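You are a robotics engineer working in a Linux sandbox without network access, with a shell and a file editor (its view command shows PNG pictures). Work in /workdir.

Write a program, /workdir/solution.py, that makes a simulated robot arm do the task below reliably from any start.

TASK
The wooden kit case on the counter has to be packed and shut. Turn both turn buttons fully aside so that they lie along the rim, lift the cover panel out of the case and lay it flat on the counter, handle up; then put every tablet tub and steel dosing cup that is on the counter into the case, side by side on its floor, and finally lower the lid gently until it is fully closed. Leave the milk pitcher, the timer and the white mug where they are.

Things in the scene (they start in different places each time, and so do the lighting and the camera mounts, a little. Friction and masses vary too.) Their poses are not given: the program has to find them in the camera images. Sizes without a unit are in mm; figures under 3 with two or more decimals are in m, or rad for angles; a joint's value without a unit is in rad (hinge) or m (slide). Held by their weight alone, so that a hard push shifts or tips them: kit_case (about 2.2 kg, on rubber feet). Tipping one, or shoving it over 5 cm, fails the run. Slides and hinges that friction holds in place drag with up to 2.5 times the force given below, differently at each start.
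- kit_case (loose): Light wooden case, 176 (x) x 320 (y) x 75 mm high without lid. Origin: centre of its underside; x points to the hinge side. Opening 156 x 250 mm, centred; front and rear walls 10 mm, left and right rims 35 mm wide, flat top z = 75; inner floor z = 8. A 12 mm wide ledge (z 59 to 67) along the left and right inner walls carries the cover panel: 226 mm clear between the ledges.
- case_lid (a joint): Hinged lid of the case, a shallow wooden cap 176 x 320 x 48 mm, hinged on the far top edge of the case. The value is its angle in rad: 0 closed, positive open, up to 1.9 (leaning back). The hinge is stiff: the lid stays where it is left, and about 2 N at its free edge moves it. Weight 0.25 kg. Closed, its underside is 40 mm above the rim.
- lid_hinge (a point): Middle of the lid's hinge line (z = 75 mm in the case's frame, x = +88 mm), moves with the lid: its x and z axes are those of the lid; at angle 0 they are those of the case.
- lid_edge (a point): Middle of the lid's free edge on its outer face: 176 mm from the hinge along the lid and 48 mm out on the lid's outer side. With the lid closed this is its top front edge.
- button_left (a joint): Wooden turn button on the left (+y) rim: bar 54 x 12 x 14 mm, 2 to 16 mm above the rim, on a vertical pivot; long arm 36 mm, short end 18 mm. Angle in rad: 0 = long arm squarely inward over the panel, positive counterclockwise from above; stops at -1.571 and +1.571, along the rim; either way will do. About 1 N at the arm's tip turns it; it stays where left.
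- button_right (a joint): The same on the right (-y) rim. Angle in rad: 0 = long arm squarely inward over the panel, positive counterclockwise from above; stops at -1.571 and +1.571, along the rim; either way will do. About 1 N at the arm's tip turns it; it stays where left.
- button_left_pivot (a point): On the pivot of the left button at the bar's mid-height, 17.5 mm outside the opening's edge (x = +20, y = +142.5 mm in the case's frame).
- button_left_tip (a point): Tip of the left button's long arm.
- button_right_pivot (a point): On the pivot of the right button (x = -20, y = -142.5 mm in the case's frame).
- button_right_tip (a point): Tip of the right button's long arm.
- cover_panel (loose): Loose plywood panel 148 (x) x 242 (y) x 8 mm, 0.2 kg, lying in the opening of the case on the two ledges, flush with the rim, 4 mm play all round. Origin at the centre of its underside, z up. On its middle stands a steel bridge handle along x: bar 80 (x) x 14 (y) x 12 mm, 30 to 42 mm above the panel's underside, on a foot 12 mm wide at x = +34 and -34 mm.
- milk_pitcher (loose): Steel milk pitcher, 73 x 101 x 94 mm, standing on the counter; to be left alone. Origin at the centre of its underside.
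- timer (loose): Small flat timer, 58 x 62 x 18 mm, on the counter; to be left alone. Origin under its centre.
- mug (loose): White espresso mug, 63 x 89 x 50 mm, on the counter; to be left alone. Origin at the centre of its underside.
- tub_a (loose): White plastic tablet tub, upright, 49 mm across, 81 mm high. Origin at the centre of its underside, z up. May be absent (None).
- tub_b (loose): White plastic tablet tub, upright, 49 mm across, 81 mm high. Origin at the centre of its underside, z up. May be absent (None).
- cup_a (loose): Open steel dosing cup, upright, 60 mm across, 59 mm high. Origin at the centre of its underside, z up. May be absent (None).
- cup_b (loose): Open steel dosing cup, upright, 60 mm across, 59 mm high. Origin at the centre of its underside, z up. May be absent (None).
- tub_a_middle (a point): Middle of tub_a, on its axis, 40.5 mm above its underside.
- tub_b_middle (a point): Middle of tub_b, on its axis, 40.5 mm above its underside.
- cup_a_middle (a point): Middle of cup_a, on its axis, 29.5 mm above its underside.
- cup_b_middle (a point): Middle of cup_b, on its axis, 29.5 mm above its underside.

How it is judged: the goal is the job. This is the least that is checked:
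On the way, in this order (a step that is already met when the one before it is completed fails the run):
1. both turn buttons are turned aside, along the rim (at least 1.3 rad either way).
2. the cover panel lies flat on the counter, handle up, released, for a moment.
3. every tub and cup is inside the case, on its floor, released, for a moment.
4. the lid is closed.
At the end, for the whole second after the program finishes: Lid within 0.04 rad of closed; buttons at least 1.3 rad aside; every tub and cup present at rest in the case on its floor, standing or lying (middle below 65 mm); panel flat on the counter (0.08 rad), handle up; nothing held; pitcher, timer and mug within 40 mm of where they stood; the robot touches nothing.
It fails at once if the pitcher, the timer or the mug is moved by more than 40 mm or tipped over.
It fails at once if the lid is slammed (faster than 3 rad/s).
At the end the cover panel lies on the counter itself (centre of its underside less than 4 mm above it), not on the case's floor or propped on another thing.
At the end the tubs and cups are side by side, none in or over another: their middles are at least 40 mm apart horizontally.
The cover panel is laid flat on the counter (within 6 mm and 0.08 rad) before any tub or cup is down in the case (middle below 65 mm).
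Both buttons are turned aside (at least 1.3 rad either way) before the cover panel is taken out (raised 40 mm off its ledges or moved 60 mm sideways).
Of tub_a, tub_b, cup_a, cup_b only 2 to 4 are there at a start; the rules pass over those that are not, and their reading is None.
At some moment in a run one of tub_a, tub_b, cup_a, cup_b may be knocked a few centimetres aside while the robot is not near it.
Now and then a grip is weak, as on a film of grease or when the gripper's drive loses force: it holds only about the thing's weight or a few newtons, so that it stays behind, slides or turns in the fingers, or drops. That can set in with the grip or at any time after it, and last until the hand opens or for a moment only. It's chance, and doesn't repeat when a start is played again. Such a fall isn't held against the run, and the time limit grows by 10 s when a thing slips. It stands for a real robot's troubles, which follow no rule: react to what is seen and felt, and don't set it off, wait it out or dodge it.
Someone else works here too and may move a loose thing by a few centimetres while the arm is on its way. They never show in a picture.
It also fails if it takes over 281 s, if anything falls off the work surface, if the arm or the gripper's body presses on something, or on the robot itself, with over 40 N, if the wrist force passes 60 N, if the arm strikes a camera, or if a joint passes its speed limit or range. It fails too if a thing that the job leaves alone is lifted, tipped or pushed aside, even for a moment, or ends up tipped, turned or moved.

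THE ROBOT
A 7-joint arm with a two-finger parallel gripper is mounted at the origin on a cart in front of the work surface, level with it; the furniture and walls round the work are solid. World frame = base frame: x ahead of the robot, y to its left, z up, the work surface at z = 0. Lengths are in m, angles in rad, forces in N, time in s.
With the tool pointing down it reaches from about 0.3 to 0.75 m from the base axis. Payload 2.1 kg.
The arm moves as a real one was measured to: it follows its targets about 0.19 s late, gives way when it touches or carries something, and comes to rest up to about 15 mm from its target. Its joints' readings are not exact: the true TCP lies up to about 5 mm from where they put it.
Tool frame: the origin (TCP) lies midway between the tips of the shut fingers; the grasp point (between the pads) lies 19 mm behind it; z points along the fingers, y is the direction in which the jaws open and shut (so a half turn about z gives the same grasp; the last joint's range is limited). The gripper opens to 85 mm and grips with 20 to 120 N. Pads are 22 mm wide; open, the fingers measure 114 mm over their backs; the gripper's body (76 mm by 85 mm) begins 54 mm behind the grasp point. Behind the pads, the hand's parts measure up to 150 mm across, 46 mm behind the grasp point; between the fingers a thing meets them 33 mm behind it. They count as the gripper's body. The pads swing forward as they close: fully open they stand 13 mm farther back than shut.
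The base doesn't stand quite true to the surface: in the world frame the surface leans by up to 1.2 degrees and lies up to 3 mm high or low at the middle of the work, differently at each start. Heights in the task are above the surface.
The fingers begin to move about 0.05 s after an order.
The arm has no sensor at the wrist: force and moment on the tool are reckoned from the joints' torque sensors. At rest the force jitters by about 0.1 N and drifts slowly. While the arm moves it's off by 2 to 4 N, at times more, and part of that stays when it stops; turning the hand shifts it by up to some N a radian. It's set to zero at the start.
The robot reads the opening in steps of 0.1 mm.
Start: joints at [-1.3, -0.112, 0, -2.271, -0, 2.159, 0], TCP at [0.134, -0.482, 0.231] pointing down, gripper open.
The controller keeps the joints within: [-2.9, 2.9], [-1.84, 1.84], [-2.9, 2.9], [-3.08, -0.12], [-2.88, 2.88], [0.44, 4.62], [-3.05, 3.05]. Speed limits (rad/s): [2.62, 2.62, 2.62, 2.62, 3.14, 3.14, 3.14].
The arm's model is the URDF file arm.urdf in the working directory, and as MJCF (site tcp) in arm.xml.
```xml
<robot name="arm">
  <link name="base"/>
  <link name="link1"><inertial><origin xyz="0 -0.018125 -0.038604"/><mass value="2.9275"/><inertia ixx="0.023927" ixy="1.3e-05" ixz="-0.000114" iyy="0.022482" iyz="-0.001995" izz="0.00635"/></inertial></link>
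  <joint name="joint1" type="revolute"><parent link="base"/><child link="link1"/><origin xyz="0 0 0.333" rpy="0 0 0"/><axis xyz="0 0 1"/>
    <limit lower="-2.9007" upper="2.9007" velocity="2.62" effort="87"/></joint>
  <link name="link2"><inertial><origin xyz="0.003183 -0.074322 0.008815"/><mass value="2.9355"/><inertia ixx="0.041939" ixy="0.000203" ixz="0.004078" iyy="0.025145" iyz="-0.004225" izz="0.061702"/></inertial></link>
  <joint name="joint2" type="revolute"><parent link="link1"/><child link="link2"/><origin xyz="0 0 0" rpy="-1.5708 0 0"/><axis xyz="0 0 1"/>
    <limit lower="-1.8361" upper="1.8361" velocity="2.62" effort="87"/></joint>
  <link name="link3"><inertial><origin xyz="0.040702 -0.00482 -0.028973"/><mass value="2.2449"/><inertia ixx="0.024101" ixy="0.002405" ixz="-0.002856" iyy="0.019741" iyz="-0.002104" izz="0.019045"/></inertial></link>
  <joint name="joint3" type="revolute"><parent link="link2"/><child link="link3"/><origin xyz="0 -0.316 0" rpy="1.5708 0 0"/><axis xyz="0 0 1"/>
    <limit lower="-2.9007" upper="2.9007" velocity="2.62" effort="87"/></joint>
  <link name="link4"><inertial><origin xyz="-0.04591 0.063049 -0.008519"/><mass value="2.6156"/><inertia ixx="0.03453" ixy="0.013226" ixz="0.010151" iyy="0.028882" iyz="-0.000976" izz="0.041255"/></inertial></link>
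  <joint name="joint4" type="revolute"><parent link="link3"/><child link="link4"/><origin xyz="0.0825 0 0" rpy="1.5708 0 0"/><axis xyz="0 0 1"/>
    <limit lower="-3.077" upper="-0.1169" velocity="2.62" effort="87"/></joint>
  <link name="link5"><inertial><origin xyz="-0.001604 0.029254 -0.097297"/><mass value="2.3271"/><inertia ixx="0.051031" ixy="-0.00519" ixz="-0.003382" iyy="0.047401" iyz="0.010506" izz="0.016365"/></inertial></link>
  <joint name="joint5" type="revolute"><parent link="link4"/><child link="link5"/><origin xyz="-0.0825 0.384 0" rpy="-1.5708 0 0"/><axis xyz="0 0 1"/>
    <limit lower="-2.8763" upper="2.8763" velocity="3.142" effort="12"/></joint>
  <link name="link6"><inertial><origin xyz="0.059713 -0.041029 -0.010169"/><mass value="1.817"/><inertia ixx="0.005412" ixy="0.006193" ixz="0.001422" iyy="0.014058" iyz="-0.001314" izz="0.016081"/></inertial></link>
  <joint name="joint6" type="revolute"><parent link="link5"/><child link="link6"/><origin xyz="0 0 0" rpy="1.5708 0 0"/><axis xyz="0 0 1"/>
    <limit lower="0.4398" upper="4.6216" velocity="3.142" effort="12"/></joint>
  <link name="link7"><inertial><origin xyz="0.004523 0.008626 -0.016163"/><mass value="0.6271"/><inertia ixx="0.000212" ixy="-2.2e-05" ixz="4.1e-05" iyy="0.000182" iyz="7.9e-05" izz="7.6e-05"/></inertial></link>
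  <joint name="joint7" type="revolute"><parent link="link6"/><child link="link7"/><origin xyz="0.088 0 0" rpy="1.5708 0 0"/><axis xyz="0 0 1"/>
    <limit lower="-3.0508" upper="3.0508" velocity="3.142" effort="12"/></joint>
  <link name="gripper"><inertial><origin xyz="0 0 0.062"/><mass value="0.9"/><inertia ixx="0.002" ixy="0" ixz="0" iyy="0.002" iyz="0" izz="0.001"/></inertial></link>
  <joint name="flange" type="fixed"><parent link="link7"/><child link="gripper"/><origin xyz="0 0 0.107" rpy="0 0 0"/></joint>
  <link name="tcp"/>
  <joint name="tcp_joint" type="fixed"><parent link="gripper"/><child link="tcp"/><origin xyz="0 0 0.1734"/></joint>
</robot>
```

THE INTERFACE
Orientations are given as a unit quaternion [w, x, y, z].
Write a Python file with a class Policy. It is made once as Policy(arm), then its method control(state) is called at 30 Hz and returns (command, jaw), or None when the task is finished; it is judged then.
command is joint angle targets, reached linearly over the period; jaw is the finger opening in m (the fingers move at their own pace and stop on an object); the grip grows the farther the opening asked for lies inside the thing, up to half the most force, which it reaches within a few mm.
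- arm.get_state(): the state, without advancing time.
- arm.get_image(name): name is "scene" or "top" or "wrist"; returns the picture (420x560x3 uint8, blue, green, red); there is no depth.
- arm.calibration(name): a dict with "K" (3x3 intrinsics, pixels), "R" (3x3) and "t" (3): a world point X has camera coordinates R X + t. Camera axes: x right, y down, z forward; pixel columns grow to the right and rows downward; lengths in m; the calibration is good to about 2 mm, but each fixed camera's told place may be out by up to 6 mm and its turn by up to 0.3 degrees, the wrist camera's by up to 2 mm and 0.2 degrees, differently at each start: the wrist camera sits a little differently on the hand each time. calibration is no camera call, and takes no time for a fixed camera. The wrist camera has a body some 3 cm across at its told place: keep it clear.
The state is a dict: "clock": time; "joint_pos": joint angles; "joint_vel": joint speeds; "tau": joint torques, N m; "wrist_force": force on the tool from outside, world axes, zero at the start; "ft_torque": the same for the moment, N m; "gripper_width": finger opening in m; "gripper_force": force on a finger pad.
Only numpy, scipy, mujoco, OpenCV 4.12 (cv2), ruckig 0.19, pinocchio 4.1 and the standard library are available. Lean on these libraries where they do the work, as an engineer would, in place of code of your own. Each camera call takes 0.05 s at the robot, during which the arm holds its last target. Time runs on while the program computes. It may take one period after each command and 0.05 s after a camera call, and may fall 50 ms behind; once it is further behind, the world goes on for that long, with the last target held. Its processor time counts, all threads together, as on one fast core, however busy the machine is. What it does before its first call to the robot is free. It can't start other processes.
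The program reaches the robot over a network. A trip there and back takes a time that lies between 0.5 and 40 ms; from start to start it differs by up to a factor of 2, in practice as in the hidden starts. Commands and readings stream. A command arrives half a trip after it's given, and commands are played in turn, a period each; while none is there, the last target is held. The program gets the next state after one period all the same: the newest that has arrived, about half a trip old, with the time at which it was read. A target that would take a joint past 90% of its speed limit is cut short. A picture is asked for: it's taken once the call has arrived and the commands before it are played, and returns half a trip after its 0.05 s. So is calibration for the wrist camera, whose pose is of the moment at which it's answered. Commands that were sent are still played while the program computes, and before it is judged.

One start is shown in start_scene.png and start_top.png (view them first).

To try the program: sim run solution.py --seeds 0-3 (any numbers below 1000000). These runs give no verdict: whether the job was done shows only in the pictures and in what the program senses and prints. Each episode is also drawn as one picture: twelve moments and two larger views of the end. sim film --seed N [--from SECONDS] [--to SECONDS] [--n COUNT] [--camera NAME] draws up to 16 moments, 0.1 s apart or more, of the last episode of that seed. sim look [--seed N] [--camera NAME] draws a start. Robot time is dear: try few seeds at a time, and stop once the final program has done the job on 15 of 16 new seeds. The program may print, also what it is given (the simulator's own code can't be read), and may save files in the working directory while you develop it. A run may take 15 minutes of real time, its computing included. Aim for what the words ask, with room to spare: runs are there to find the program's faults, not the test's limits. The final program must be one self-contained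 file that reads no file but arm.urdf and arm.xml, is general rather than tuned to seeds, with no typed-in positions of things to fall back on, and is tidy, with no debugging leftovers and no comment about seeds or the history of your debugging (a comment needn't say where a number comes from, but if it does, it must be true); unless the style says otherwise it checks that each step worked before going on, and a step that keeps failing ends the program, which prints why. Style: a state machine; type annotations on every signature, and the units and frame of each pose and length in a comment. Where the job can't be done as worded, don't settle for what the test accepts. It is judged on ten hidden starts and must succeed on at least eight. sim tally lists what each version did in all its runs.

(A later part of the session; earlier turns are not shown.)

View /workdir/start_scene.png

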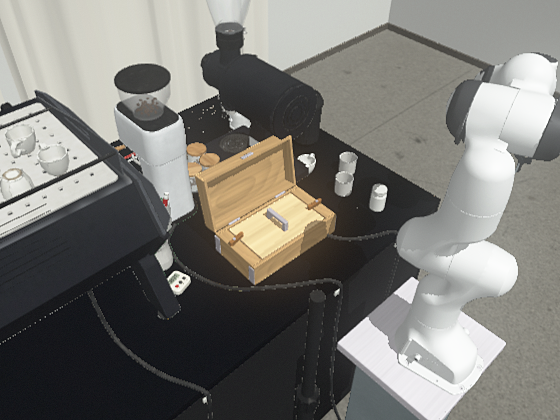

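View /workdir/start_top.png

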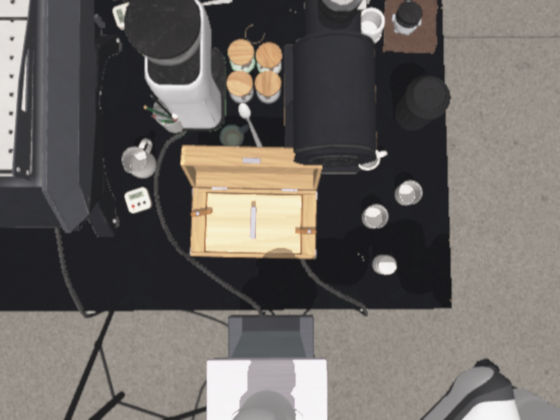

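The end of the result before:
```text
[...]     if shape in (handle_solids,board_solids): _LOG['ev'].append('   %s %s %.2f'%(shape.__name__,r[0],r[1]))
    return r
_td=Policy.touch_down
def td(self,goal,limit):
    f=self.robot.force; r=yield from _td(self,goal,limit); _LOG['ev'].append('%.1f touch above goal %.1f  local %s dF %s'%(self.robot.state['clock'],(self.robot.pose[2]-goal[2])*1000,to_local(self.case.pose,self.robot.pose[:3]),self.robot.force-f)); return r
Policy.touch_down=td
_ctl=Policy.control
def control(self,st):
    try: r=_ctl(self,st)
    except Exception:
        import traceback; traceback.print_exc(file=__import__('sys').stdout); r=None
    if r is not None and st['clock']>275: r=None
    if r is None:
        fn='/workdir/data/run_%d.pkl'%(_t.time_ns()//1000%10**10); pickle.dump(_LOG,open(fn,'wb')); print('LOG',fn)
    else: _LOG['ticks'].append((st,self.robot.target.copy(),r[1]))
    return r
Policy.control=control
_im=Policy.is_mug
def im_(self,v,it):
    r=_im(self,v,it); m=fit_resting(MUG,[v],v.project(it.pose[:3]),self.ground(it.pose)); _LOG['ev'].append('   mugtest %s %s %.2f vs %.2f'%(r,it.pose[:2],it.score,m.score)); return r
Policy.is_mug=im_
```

```bash
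cd /workdir && sed -n 280,390p src/e_task.py
```

```bash
cd /workdir && cat src/a_head.py src/b_vision.py
```

View /workdir/pics/part_1_16.png

```text
        if score < LIKELY:
            raise Setback("no open case is seen")
        self.others = []
        patches = self.counter_patches(top, scene, lying=False)
        suspects = [item for item, _ in patches if item.score > 0.6]
        self.spot = plan_panel_spot(top, self.case, suspects)

        items, unseen = [], []       # the fixed cameras only suggest: the wrist camera decides
        for side in (RIGHT, LEFT):
            group = [item for item in suspects if side * (item.pose[1] - self.case.pose[1]) > 0]
            if group:
                xs, ys = np.array([item.pose[:2] for item in group]).T
                view = yield from self.look_down_from(xs.min() + 0.03, ys.mean(), LEAN)
                unseen += [item for item in group if not view.shows(view.project(item.corners)).all()]
                for pixel, _, radius in self.patches(view):
                    item = identify([view], pixel, 0.0, lying=False)
                    if item.score > 0.7 and not self.is_mug(view, item):
                        items.append(item)
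                    else:
                        patches.append((item, radius))
        items = distinct(items)
        if not items:
            raise Setback("no tub or cup is seen")
        self.wanted = len(items)
        real = items + unseen + [item for item in suspects if item.score > 0.75]
        self.others = [Column(thing.pose[:2], 0.0, (0, 0), radius + 0.015, 0.1) for thing, radius in patches
                       if all(np.linalg.norm(thing.pose[:2] - item.pose[:2]) > 0.05 for item in real)]

        view = yield from self.look_from(compose(self.case.pose, OVER_CASE))
        self.case, score = fit_case(self.case, [0.02, 0.02, 0.005, 0.012, 0.012, 0.05, 0.01], [view], 0.03)
        if score < LIKELY:
            raise Setback("the case is not where the fixed cameras saw it")
        self.report(f"found the case and {', '.join(item.kind.name for item in items)}")
        return State.TURN_BUTTONS

    def turn_buttons(self) -> Steps[State]:
        """Push each button round to its front stop, and look that it is there."""
        view = yield from self.look_at_case()
        for side in (RIGHT, LEFT):
            turn, score = find_button(view, self.case, side)
            if score < LIKELY:
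                raise Setback("a button is not seen clearly")
            if abs(turn) < ASIDE:
                yield from self.push_button(side, turn)
        view = yield from self.look_at_case()
        turns = [find_button(view, self.case, side) for side in (RIGHT, LEFT)]
        text = "buttons at {:.2f} and {:.2f} rad".format(*(turn for turn, _ in turns))
        if any(abs(turn) < ASIDE or score < LIKELY for turn, score in turns):
            raise Setback(text)
        self.report(text)
        return State.GRASP_PANEL if self.panel is None else State.INSPECT_CASE

    def push_button(self, side: int, turn: float) -> Steps[None]:
        """Sweep a button from `turn` (rad) to its stop with the shut fingertips."""
        robot = self.robot

        def behind(height: float) -> Array:
            return button_push(self.case, side, turn, 0.009, height)

        yield from self.travel(behind(0.14), jaw=0.0)
        yield from robot.settle(0.003)
        yield from self.go([behind(RIM_Z + 0.011)], SLOW)
        if self.panel is None:       # the seated panel gives the exact height to push at
            yield from self.touch_down(behind(RIM_Z - 0.018), 4.0)
            error = to_local(self.case.pose, robot.pose[:3])[2] - FINGER_HALF[0] * np.sin(LEAN) - RIM_Z
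            if abs(error) > 0.009:
                raise Setback("the fingers did not come down beside the button")
            self.level_case(side, error)
        yield from self.go([behind(PUSH_Z)], SLOW)
        yield from robot.settle()
        sweep = [button_push(self.case, side, t, 0.0, PUSH_Z) for t in np.linspace(turn, np.pi / 2, 10)]
        sweep.append(button_push(self.case, side, np.pi / 2, -0.014, PUSH_Z))
        yield from robot.press(sweep, 0.03, 6.0, -side * rotation(self.case.pose)[:, 1])
        yield from self.go([button_push(self.case, side, np.pi / 2, 0.006, PUSH_Z + 0.003)], SLOW)

    def level_case(self, side: int, error: float) -> None:
        """Correct the case's pose: the rim on one side was felt `error` (m) higher than seen."""
        lever = 0.12         # m, case y of the touch; the other side stays where it is
        self.case.pose = compose(self.case.pose, np.array([0, 0, error / 2, side * error / (2 * lever), 0, 0]))

    def grasp_panel(self) -> Steps[State]:
        """Grip the panel by its handle, in its seat or wherever it was last seen."""
        robot, case = self.robot, self.case
        seated = self.panel is None
        panel = compose(case.pose, np.array([0, 0, LEDGE_Z, 0, 0, 0])) if seated else self.panel
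        above = np.array([0, 0, BAR_Z + 0.055, 0, 0, 0])
        view = yield from self.look_from(compose(panel, above), jaw=0.045)
        panel, score = fit(handle_solids, panel, [0.01, 0.01, 0.002, 0, 0, 0.05], [view], Finish.PALE, 0.014)
        if score < LIKELY:
            raise Setback("the handle is not where it was", State.CHECK_PANEL)
        yield from self.go([compose(panel, np.array([0, 0, BAR_Z + 0.03, 0, 0, 0]))], CARRY)
        yield from robot.move([compose(panel, np.array([0, 0, BAR_Z - 0.016, 0, 0, 0]))], SLOW, 7.0, UP)
        yield from robot.settle()
        self.panel = panel
        yield from self.grip(BAR_WIDTH, State.CHECK_PANEL)
        return State.LAY_PANEL

    def lay_panel(self) -> Steps[State]:
        """Lift the panel clear of the case and set it down on the chosen spot."""
        robot, case = self.robot, self.case
        hang = BAR_Z - 0.016     # m, from the TCP down to the panel's underside
        goal = raised(self.spot, case.counter_z(self.spot) + hang)
        goal[3:5] = case.pose[3:5]
        start, height = robot.target, case.pose[2] + CLEAR_Z + hang
        if np.linalg.norm(start[:2] - goal[:2]) < 0.03:
            height = start[2] + 0.02
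        yield from self.lift(height, SLOW, State.CHECK_PANEL)
        path = [raised(goal, height), raised(goal, goal[2] + 0.012)]
        if case.surrounds(start[:3]):       # draw it away from the lid before turning it
            sideways = 0.4 * to_local(case.pose, goal[:3])[1]
            path.insert(0, np.r_[to_world(case.pose, [-0.03, sideways, 0.0])[:2], height, start[3:]])
```

```text
"""Pack the wooden kit case and shut it.

A state machine turns the two buttons aside, lays the cover panel on the counter, stows the
tubs and cups and lowers the lid. Things are located by fitting the outlines of simple solids
to the camera pictures, and every step is checked by sight or touch before the next begins.

Units: m, rad, N, s; px in pictures. Frames:
  world  the robot's base: x ahead, y left, z up, as the joint readings put it.
  case   origin under the case's centre, x to the hinge, y to the left, z up.
  panel  origin under the panel's centre, x along the handle, z up.
  hand   origin at the TCP, y along the jaws' travel, z from the fingertips to the wrist, x away
         from the wrist camera: with no rotation the fingers point straight down.
A pose is [x, y, z, roll, pitch, yaw] (m, rad) in the world frame, unless its comment names another.
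"""
from __future__ import annotations

from collections import Counter, deque
from collections.abc import Callable, Generator, Sequence
from dataclasses import dataclass, replace
from enum import Enum, auto
from functools import cached_property
from itertools import product
from typing import Any, TypeVar

import cv2
import mujoco
import numpy as np
import ruckig
from scipy import ndimage
from scipy.optimize import least_squares, linear_sum_assignment
from scipy.spatial.transform import Rotation

Array = np.ndarray
Result = TypeVar("Result")
Steps = Generator[None, None, Result]     # a routine that yields once per control tick
cv2.setNumThreads(1)

# ---------------------------------------------------------------------------------- geometry

JAW_OPEN = 0.085            # m
CASE_HALF = np.array([0.088, 0.160])      # m, case frame: half the outside, x and y
CAVITY_HALF = np.array([0.078, 0.113])    # m, case frame: half the room between walls and ledges
FLOOR_Z, LEDGE_Z, RIM_Z, BUTTON_Z = 0.008, 0.067, 0.075, 0.091   # m, case frame
LID_LENGTH, LID_DEPTH = 0.176, 0.048      # m, from the hinge to the free edge; out from the rim
PIVOT = np.array([0.020, 0.1425])         # m, case frame: the left button's; the right's is opposite
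PANEL_HALF = np.array([0.074, 0.121])     # m, panel frame
BAR_Z, BAR_WIDTH = 0.036, 0.014           # m, panel frame: the handle bar's middle height, its width
LEFT, RIGHT = 1, -1                       # the sign of a button's y in the case frame


def ramp(value: Array | float, low: float, high: float) -> Array:
    """0 at `low`, 1 at `high`, linear between and constant beyond."""
    return np.clip((value - low) / (high - low), 0.0, 1.0)


def rotation(pose: Array) -> Array:
    """A pose's axes as the columns of a matrix."""
    return Rotation.from_euler("xyz", pose[3:6]).as_matrix()


def to_world(pose: Array, points: Array | Sequence[float]) -> Array:
    """Points (m) from a pose's own frame into the world frame."""
    return np.asarray(points) @ rotation(pose).T + pose[:3]


def to_local(pose: Array, points: Array) -> Array:
    """Points (m) from the world frame into a pose's own frame."""
    return (points - pose[:3]) @ rotation(pose)


def box(x: Sequence[float], y: Sequence[float], z: Sequence[float]) -> Array:
    """The corners (m) of a box given by its limits on each axis."""
    return np.array(list(product(x, y, z)))


def compose(frame: Array, local: Array) -> Array:
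    """The world pose of a pose given in the frame of another."""
    axes = Rotation.from_matrix(rotation(frame) @ rotation(local))
    return np.r_[to_world(frame, local[:3]), axes.as_euler("xyz")]


@dataclass(frozen=True)
class Kind:
    """A solid of revolution."""
    name: str
    radius: float           # m, at the widest
    height: float           # m
    profile: tuple[tuple[float, float], ...]   # m, radius and height over the base of its rings

    @cached_property
    def corners(self) -> Array:
        """Points (m) on its rings, from its middle, z along its axis."""
        turn = np.linspace(0, 2 * np.pi, 32, endpoint=False)
        return np.array([[r * np.cos(a), r * np.sin(a), z - self.height / 2]
                         for r, z in self.profile for a in turn])


TUB = Kind("tub", 0.0245, 0.081, ((0.0233, 0.0), (0.0245, 0.004), (0.0245, 0.055), (0.023, 0.081)))
CUP = Kind("cup", 0.030, 0.059, ((0.0293, 0.0), (0.030, 0.004), (0.0295, 0.059)))
MUG = Kind("mug", 0.0315, 0.050, ((0.018, 0.0), (0.027, 0.020), (0.0315, 0.050)))


@dataclass
class Item:
    """A tub or cup, as seen."""
    kind: Kind
    pose: Array             # of its middle, z along its axis
    score: float            # the share of its outline that the pictures confirm

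    @property
    def axis(self) -> Array:
        """Unit vector, world frame."""
        return rotation(self.pose)[:, 2]

    @property
    def upright(self) -> bool:
        return abs(self.axis[2]) > 0.8

    @property
    def corners(self) -> Array:
        """Points (m, world frame) on its rings."""
        return to_world(self.pose, self.kind.corners)


@dataclass
class Case:
    pose: Array             # of the case frame
    lid: float              # rad, 0 when closed

    def lid_point(self, along: Array | float, y: Array | float, out: Array | float) -> Array:
        """World points (m) `along` the lid from the hinge, at case y, and `out` from its rim."""
        cos, sin = np.cos(self.lid), np.sin(self.lid)
        local = [CASE_HALF[0] - along * cos + out * sin, y, RIM_Z + along * sin + out * cos]
        return to_world(self.pose, np.stack(local, axis=-1))

    def counter_z(self, point: Array) -> float:
        """World height (m) of the counter, the plane the case stands on, at a world x, y (m)."""
        normal = rotation(self.pose)[:, 2]
        return self.pose[2] - normal[:2] @ (point[:2] - self.pose[:2]) / normal[2]

    def surrounds(self, point: Array) -> bool:
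        """Whether a world point (m) is over the case's outline."""
        return bool(np.all(np.abs(to_local(self.pose, point[:3])[:2]) < CASE_HALF))


# ------------------------------------------------------------------------------------ vision

class Finish(Enum):
    WOOD = auto()
    PALE = auto()           # white plastic or steel
    BUTTON = auto()         # the buttons' redder wood


@dataclass
class View:
    """One picture with its calibration: a world point X (m) is at R X + t in the camera frame."""
    image: Array
    K: Array
    R: Array
    t: Array
    slop: float             # px, by how much the calibration may shift the whole picture
    hidden: Array           # nonzero where the robot covers the picture

    @property
    def centre(self) -> Array:
        """The camera's place (m, world frame)."""
        return -self.R.T @ self.t

    def project(self, points: Array) -> Array:
        """Pixels of world points (m)."""
        rays = (points @ self.R.T + self.t) @ self.K.T
        return rays[..., :2] / np.maximum(rays[..., 2:], 0.01)

    def lift(self, pixels: Array, height: float) -> Array:
        """World points (m) seen at some pixels, taken to lie at a world height (m)."""
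        rays = np.insert(np.asarray(pixels, float), 2, 1.0, axis=-1) @ np.linalg.inv(self.K).T @ self.R
        return self.centre + rays * (height - self.centre[2]) / rays[..., 2:]

    def scale(self, point: Array) -> float:
        """px per m at a world point (m)."""
        return self.K[0, 0] / max((self.R @ point + self.t)[2], 0.01)

    def hide(self, corners: Array) -> None:
        """Mark the pixels covered by a convex solid, given by its world corners (m)."""
        cv2.fillConvexPoly(self.hidden, cv2.convexHull(self.project(corners).astype(np.int32)), 1)

    def shows(self, pixels: Array) -> Array:
        """Which pixels are in the picture and not covered by the robot."""
        return sample(1 - self.hidden, pixels, cv2.INTER_NEAREST, cv2.BORDER_CONSTANT) > 0

    @cached_property
    def colour(self) -> Array:
        return cv2.GaussianBlur(self.image.astype(np.float32), (0, 0), 0.6)

    @cached_property
    def glare(self) -> Array:
        """The halo (grey levels) that the lens spreads round highlights. Its strength is read
        off the darkest pixels near them."""
        red = self.colour[..., 2]
        halo = cv2.GaussianBlur(ramp(red, 220, 255), (0, 0), 35)
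        near = halo > 0.04
        strength = np.percentile((red[near] - 30) / halo[near], 5) if near.any() else 0.0
        return halo * np.float32(np.clip(strength, 0, 450))

    @cached_property
    def maps(self) -> dict[Finish, Array]:
        """For each finish: the picture's brightness where it has that hue, 0 elsewhere."""
        blue, _, red = cv2.split(self.colour)
        warmth = (red - blue) / (red + 10)
        wood = ramp(warmth + 0.08 * ramp(red, 180, 240), 0.23, 0.30)     # highlights bleach wood
        return {Finish.WOOD: red * wood, Finish.PALE: red * (1 - wood),
                Finish.BUTTON: 150 * ramp(warmth, 0.43, 0.55) * ramp(red, 50, 80)}


def sample(image: Array, pixels: Array, interpolation: int = cv2.INTER_LINEAR,
           border: int = cv2.BORDER_REPLICATE) -> Array:
    """An image's values at an array of pixels."""
    grid = pixels.astype(np.float32).reshape(len(pixels), -1, 2)
    values = cv2.remap(image, grid, None, interpolation, borderMode=border)
    return values.reshape(pixels.shape[:-1] + image.shape[2:])


def outline(view: View, solids: Sequence[Array], shift: Array) -> tuple[Array, Array]:
    """Samples along the visible joint outline of convex solids (world corners, m).

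    Returns the matrix that blends all corners into the samples, and their outward normals in
    the picture. `shift` (px) is added to every projection.
    """
    pixels = view.project(np.vstack(solids)) + shift
    firsts = np.cumsum([0] + [len(solid) for solid in solids])
    hulls = [a + cv2.convexHull(pixels[a:b].astype(np.float32), returnPoints=False)[:, 0]
             for a, b in zip(firsts, firsts[1:])]
    blends, normals = [], []
    for hull in hulls:
        following = np.roll(hull, -1)
        sides = pixels[following] - pixels[hull]
        lengths = np.linalg.norm(sides, axis=1) + 1e-9
        ends = np.cumsum(lengths)
        count = int(np.clip(ends[-1] / 3, 12, 120))
        travel = (np.arange(count) + 0.5) * ends[-1] / count
        side = np.searchsorted(ends, travel)
        rest = (ends[side] - travel) / lengths[side]
        blend = np.zeros((count, len(pixels)))
        blend[np.arange(count), hull[side]] = rest
        blend[np.arange(count), following[side]] += 1 - rest
        normal = sides[side, ::-1] * [1, -1] / lengths[side, None]
        points = blend @ pixels
        keep = view.shows(points + 3 * normal) & view.shows(points - 3 * normal)
        for other in hulls:
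            if other is not hull:
                polygon = pixels[other].astype(np.float32)
                keep &= [cv2.pointPolygonTest(polygon, p, False) < 0 for p in points + 2 * normal]
        blends.append(blend[keep])
        normals.append(normal[keep])
    return np.vstack(blends), np.vstack(normals)


def find_edges(view: View, finish: Finish, points: Array, normals: Array, reach: float,
               ) -> tuple[Array, Array]:
    """How far (px) along each normal a finish ends, within `reach` (px), and how clearly (0..1)."""
    steps = np.arange(-np.ceil(reach) - 3, np.ceil(reach) + 4)
    lines = points[:, None] + steps[:, None] * normals[:, None]
    profile = sample(view.maps[finish], lines)
    inside, outside = profile[:, 1:-5], np.maximum(profile[:, 5:-1], profile[:, 6:])
    glare = sample(view.glare, points)[:, None] if finish is Finish.PALE else 0.0
    clarity = ramp(inside - outside, 15, 55) * ramp(outside - glare, 150, 90) * view.shows(lines[:, 6:])
    fall = ramp(profile[:, 2:-4] - profile[:, 4:-2], 0, 120)
    best = np.argmax(clarity * (1 + fall) / (1 + (steps[3:-3] / reach) ** 2), axis=1)
    colours = sample(view.colour, lines)
    contrast = np.sum((colours[:, 2:] - colours[:, :-2]) ** 2, axis=2) + 1e-6
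    window = best[:, None] + np.arange(1, 4)
    weights = np.take_along_axis(contrast, window, axis=1)
    offsets = np.sum(weights * steps[window + 1], axis=1) / weights.sum(axis=1)
    return offsets, clarity[np.arange(len(best)), best]


@dataclass
class Match:
    """A model's outline samples paired with the edges found in one view."""
    index: int              # of the view
    blend: Array            # see `outline`
    normals: Array
    edges: Array            # px
    weights: Array
    hits: Array             # which samples already lie on a clear edge


def fit(shape: Callable[[Array], Sequence[Array]], guess: Array, spread: Sequence[float],
        views: Sequence[View], finish: Finish, reach: float) -> tuple[Array, float]:
    """Fit the outline of convex solids to pictures.

    `shape` gives the solids' world corners (m) for some parameters; `spread` says how far each
    parameter is expected from `guess` (0 fixes it); edges are sought within `reach` (m) at
    first. Returns the parameters and the score: the share of the visible outline on an edge.
    """
    basis = np.diag(spread)[:, np.flatnonzero(spread)]
    free = basis.shape[1]

    def unpack(unknowns: Array) -> tuple[Array, Array]:
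        """The parameters and each view's shift (px), from multiples of their spreads and slops."""
        return guess + basis @ unknowns[:free], unknowns[free:].reshape(-1, 2) * [[v.slop] for v in views]

    def match(unknowns: Array, distance: float) -> list[Match]:
        parameters, shifts = unpack(unknowns)
        solids = shape(parameters)
        corners, matches = np.vstack(solids), []
        for index, view in enumerate(views):
            blend, normals = outline(view, solids, shifts[index])
            if len(blend) >= 6:
                points = blend @ view.project(corners) + shifts[index]
                scale = view.scale(corners.mean(axis=0))
                span = max(3.0, (distance + 0.002) * scale)
                offsets, clarity = find_edges(view, finish, points, normals, span)
                weights = clarity / np.sqrt(1 + (3 * offsets / span) ** 4)
                hits = (np.abs(offsets) < 0.7 + 0.0008 * scale) & (clarity > 0.4)
                matches.append(Match(index, blend, normals, points + offsets[:, None] * normals, weights, hits))
        return matches

    def residuals(unknowns: Array, matches: list[Match]) -> Array:
        parameters, shifts = unpack(unknowns)
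        corners, parts = np.vstack(shape(parameters)), [2 * unknowns]
        for m in matches:
            points = m.blend @ views[m.index].project(corners) + shifts[m.index]
            parts.append(m.weights * np.sum((points - m.edges) * m.normals, axis=1))
        return np.concatenate(parts)

    solution = np.zeros(free + 2 * len(views))
    for share in (1.0, 1.0, 0.5, 0.25, 0.1, 0.0):
        matches = match(solution, share * reach)
        solution = least_squares(residuals, solution, max_nfev=2, x_scale=1e3, args=(matches,)).x
    hits = [m.hits for m in match(solution, 0.0)]
    return unpack(solution)[0], float(np.mean(np.concatenate(hits))) if hits else 0.0


def case_solids(parameters: Array) -> list[Array]:
    """World corners (m) of the case's body and lid, for its pose followed by the lid angle."""
    case = Case(parameters[:6], parameters[6])
    x, y = np.outer(CASE_HALF, [-1, 1])
    return [to_world(case.pose, box(x, y, (0, RIM_Z))),
            case.lid_point(*box((0, LID_LENGTH), y, (0, LID_DEPTH)).T)]


def fit_case(case: Case, spread: Sequence[float], views: Sequence[View], reach: float,
             ) -> tuple[Case, float]:
    """Refine the case's pose and lid angle; see `fit`."""
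    found, score = fit(case_solids, np.r_[case.pose, case.lid], spread, views, Finish.WOOD, reach)
    return Case(found[:6], found[6]), score


def find_case(top: View, scene: View) -> tuple[Case, float]:
    """Find the open case, the largest wooden thing in the top picture, with no prior pose."""
    mask = cv2.morphologyEx((top.maps[Finish.WOOD] > 110).astype(np.uint8), cv2.MORPH_CLOSE, np.ones((3, 3)))
    contours = cv2.findContours(mask, cv2.RETR_EXTERNAL, cv2.CHAIN_APPROX_NONE)[0]
    points = top.lift(max(contours, key=cv2.contourArea)[:, 0], RIM_Z)
    angle = np.radians(cv2.minAreaRect(points[:, :2].astype(np.float32))[2])
    pose = np.array([0, 0, 0, 0, 0, (angle + np.pi / 4) % (np.pi / 2) - np.pi / 4])
    local = to_local(pose, points)
    front = np.percentile(local[:, 0], 5)
    sides = local[local[:, 0] < front + CASE_HALF[0], 1]
    pose[:3] = to_world(pose, [front + CASE_HALF[0], (sides.min() + sides.max()) / 2, 0.0])
    return fit_case(Case(pose, 1.75), [0.02, 0.02, 0, 0, 0, 0.1, 0.2], [top, scene], 0.025)


def button_point(side: int, turn: float, along: Array | float, ahead: Array | float) -> Array:
    """Case-frame x, y (m) of points `along` a button's long arm and `ahead` of it.

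    `turn` (rad) is 0 with the long arm inward and pi/2 with it along the rim toward the front;
    "ahead" is the way the long arm moves as `turn` grows.
    """
    arm = np.array([-np.sin(turn), -side * np.cos(turn)])
    way = np.array([-np.cos(turn), side * np.sin(turn)])
    return side * PIVOT + np.multiply.outer(along, arm) + np.multiply.outer(ahead, way)


def find_button(view: View, case: Case, side: int) -> tuple[float, float]:
    """A button's turn (rad, as in `button_point`) and the score of the fit."""
    def bar(turn: float, points: Array) -> Array:
        return to_world(case.pose, np.c_[button_point(side, turn, points[:, 0], points[:, 1]), points[:, 2]])

    face = box(np.linspace(0.008, 0.033, 12), (-0.003, 0, 0.003), (BUTTON_Z - 0.003,))
    turns = np.linspace(-np.pi / 2, np.pi / 2, 41)
    redness = [sample(view.maps[Finish.BUTTON], view.project(bar(turn, face))).mean() for turn in turns]
    corners = box((-0.017, 0.035), (-0.0055, 0.0055), (RIM_Z + 0.003, BUTTON_Z - 0.001))
    guess = np.array([turns[np.argmax(redness)], 0.0, 0.0])      # the turn, and a world x, y shift (m)
    found, score = fit(lambda p: [bar(p[0], corners) + [p[1], p[2], 0]], guess, [0.2, 0.003, 0.003],
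                       [view], Finish.BUTTON, 0.005)
    return found[0], score


def handle_solids(pose: Array) -> list[Array]:
    """World corners (m) of the handle's bar and feet, for a panel pose."""
    across = (-BAR_WIDTH / 2, BAR_WIDTH / 2)
    return [to_world(pose, box(x, across, z)) for x, z in (((-0.040, 0.040), (0.030, 0.042)),
                                                           ((-0.040, -0.028), (0.008, 0.030)),
                                                           ((0.028, 0.040), (0.008, 0.030)))]


def board_solids(pose: Array) -> list[Array]:
    """World corners (m) of the panel's board, for a panel pose."""
    return [to_world(pose, box(*np.outer(PANEL_HALF, [-1, 1]), (0, 0.008)))]


def pale_blobs(view: View, height: float) -> list[tuple[Array, float]]:
    """Centre (px) and radius (m, if at that world height) of each thick pale patch in a picture.

    The low threshold finds things in shadow, the high ones things in a halo of glare.
    """
    blobs: list[tuple[Array, float]] = []
    for threshold in (80, 125, 170):
        mask = ndimage.binary_fill_holes((view.maps[Finish.PALE] > threshold) & (view.hidden == 0))
        depth = cv2.distanceTransform(np.pad(mask.astype(np.uint8), 1), cv2.DIST_L2, 5)[1:-1, 1:-1]
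        ridge = cv2.GaussianBlur(depth, (0, 0), 2.0)
        rows, columns = np.nonzero((ridge == cv2.dilate(ridge, np.ones((5, 5)))) & (depth > 3))
        for index in np.argsort(-depth[rows, columns]):
            pixel = np.array([columns[index], rows[index]], float)
            scale = view.scale(view.lift(pixel, height))
            radius = depth[rows[index], columns[index]] / scale
            new = all(np.linalg.norm(pixel - p) > min(1.4 * r, 0.042) * scale for p, r in blobs)
            if new and 0.015 < radius < 0.045:
                blobs.append((pixel, radius))
    return blobs


def fit_item(item: Item, spread: Sequence[float], views: Sequence[View], reach: float) -> Item:
    """Refine an item's pose; see `fit`. One that the first view shows only in part scores less."""
    pose, score = fit(lambda p: [to_world(p, item.kind.corners)], item.pose, spread, views, Finish.PALE, reach)
    shown = views[0].shows(views[0].project(to_world(pose, item.kind.corners))).mean()
    return Item(item.kind, pose, score * float(ramp(shown, 0.2, 0.8)))


def fit_resting(kind: Kind, views: Sequence[View], pixel: Array, ground: float,
                lying_yaw: float | None = None) -> Item:
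    """Fit a thing to the pale patch at a pixel of the first view: it stands on a surface at world
    height `ground` (m), or lies on it with its axis near `lying_yaw` (rad)."""
    if lying_yaw is None:
        pose = np.r_[views[0].lift(pixel, ground + kind.height / 2), 0.0, 0.0, 0.0]
    else:
        pose = np.r_[views[0].lift(pixel, ground + kind.radius), 0.0, np.pi / 2, lying_yaw]
    spread = [0.02, 0.02, 0.002, 0, 0, 0 if lying_yaw is None else 0.5]
    return fit_item(Item(kind, pose, 0.0), spread, views, 0.016)


def identify(views: Sequence[View], pixel: Array, ground: float, lying: bool = True) -> Item:
    """The tub or cup, standing or else `lying`, that best explains a patch; see `fit_resting`."""
    fits = [fit_resting(kind, views, pixel, ground) for kind in (TUB, CUP)]
    if lying and max(item.score for item in fits) < 0.8:
        fits += [fit_resting(kind, views, pixel, ground, yaw)
                 for kind in (TUB, CUP) for yaw in np.arange(4) * np.pi / 4]
    return max(fits, key=lambda item: item.score)


def distinct(items: Sequence[Item]) -> list[Item]:
    """The items without those that are poorer fits to the same thing."""
    kept: list[Item] = []
    for item in sorted(items, key=lambda item: -item.score):
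        if all(np.linalg.norm(item.pose[:3] - other.pose[:3]) > 0.035 for other in kept):
            kept.append(item)
    return kept


def identify_propped(views: Sequence[View], pixel: Array, ground: float) -> Item:
    """Like `identify`, for a tub or cup that may lean or lie on something. Needs two views."""
    tilts = [(0.0, 0.0)] + [(1.0, yaw) for yaw in np.arange(6) * np.pi / 3]
    fits = [fit_item(Item(kind, np.r_[views[0].lift(pixel, ground + middle), 0.0, pitch, yaw], 0.0),
                     [0.02, 0.02, 0.02, 0.5, 0.5, 0], views, 0.02)
            for kind in (TUB, CUP) for middle in (0.045, 0.095) for pitch, yaw in tilts]
    return max(fits, key=lambda item: item.score)


def find_handle(view: View, height: float) -> list[Array]:
    """Rough level panel poses, one for each bar-shaped pale patch ringed by wood in a picture,
    supposing the panel's underside at a world height (m)."""
    wood = view.maps[Finish.WOOD] > 50
    mask = ((view.maps[Finish.PALE] > 45) & ~wood & (view.hidden == 0)).astype(np.uint8)
    mask = cv2.morphologyEx(mask, cv2.MORPH_OPEN, np.ones((5, 5)))
    poses = []
    for contour in cv2.findContours(mask, cv2.RETR_EXTERNAL, cv2.CHAIN_APPROX_NONE)[0]:
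        points = view.lift(contour[:, 0], height + BAR_Z)
        centre, sides, angle = cv2.minAreaRect(points[:, :2].astype(np.float32))
        patch = cv2.drawContours(np.zeros_like(mask), [contour], 0, 1, cv2.FILLED)
        ring = cv2.dilate(patch, np.ones((11, 11))) > cv2.dilate(patch, np.ones((5, 5)))
        if 0.055 < max(sides) < 0.125 and min(sides) < 0.05 and wood[ring].mean() > 0.5:
            yaw = np.radians(angle) + (np.pi / 2 if sides[1] > sides[0] else 0.0)
            poses.append(np.array([*centre, height, 0.0, 0.0, (yaw + np.pi / 2) % np.pi - np.pi / 2]))
    return poses


def find_panel(views: Sequence[View], case: Case) -> tuple[Array, float]:
    """The panel's pose, however it lies, from its handle in two pictures, and the fit's score."""
    fits = [fit(handle_solids, guess, [0.02, 0.02, 0.02, 0.2, 0.3, 0.2], views, Finish.PALE, 0.016)
            for height in case.pose[2] + np.array([0.0, 0.03, 0.06, 0.09])
            for guess in find_handle(views[0], height)]
    return max(fits, key=lambda found: found[1], default=(np.zeros(6), 0.0))


def finger_solids(pose: Array, width: float) -> list[Array]:
    """World corners (m) of solids that enclose the fingers, for a hand pose and opening (m)."""
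    tip = 0.013 * (width / JAW_OPEN) ** 2 - 0.001
    solids = [box((-0.012, 0.03), (-0.045, 0.045), (0.07, 0.074))]
    for side in (-1, 1):
        inner, back = side * (width / 2 - 0.002), side * (width / 2 + 0.017)
        solids.append(box((-0.013, 0.013), (inner, back), (tip, tip + 0.045)))
        solids.append(np.vstack([box((-0.02, 0.02), (inner + side * 0.004, back + side * 0.008), (tip + 0.042,)),
                                 box((-0.02, 0.02), (side * 0.015, side * 0.078), (0.08,))]))
    return [to_world(pose, solid) for solid in solids]
```

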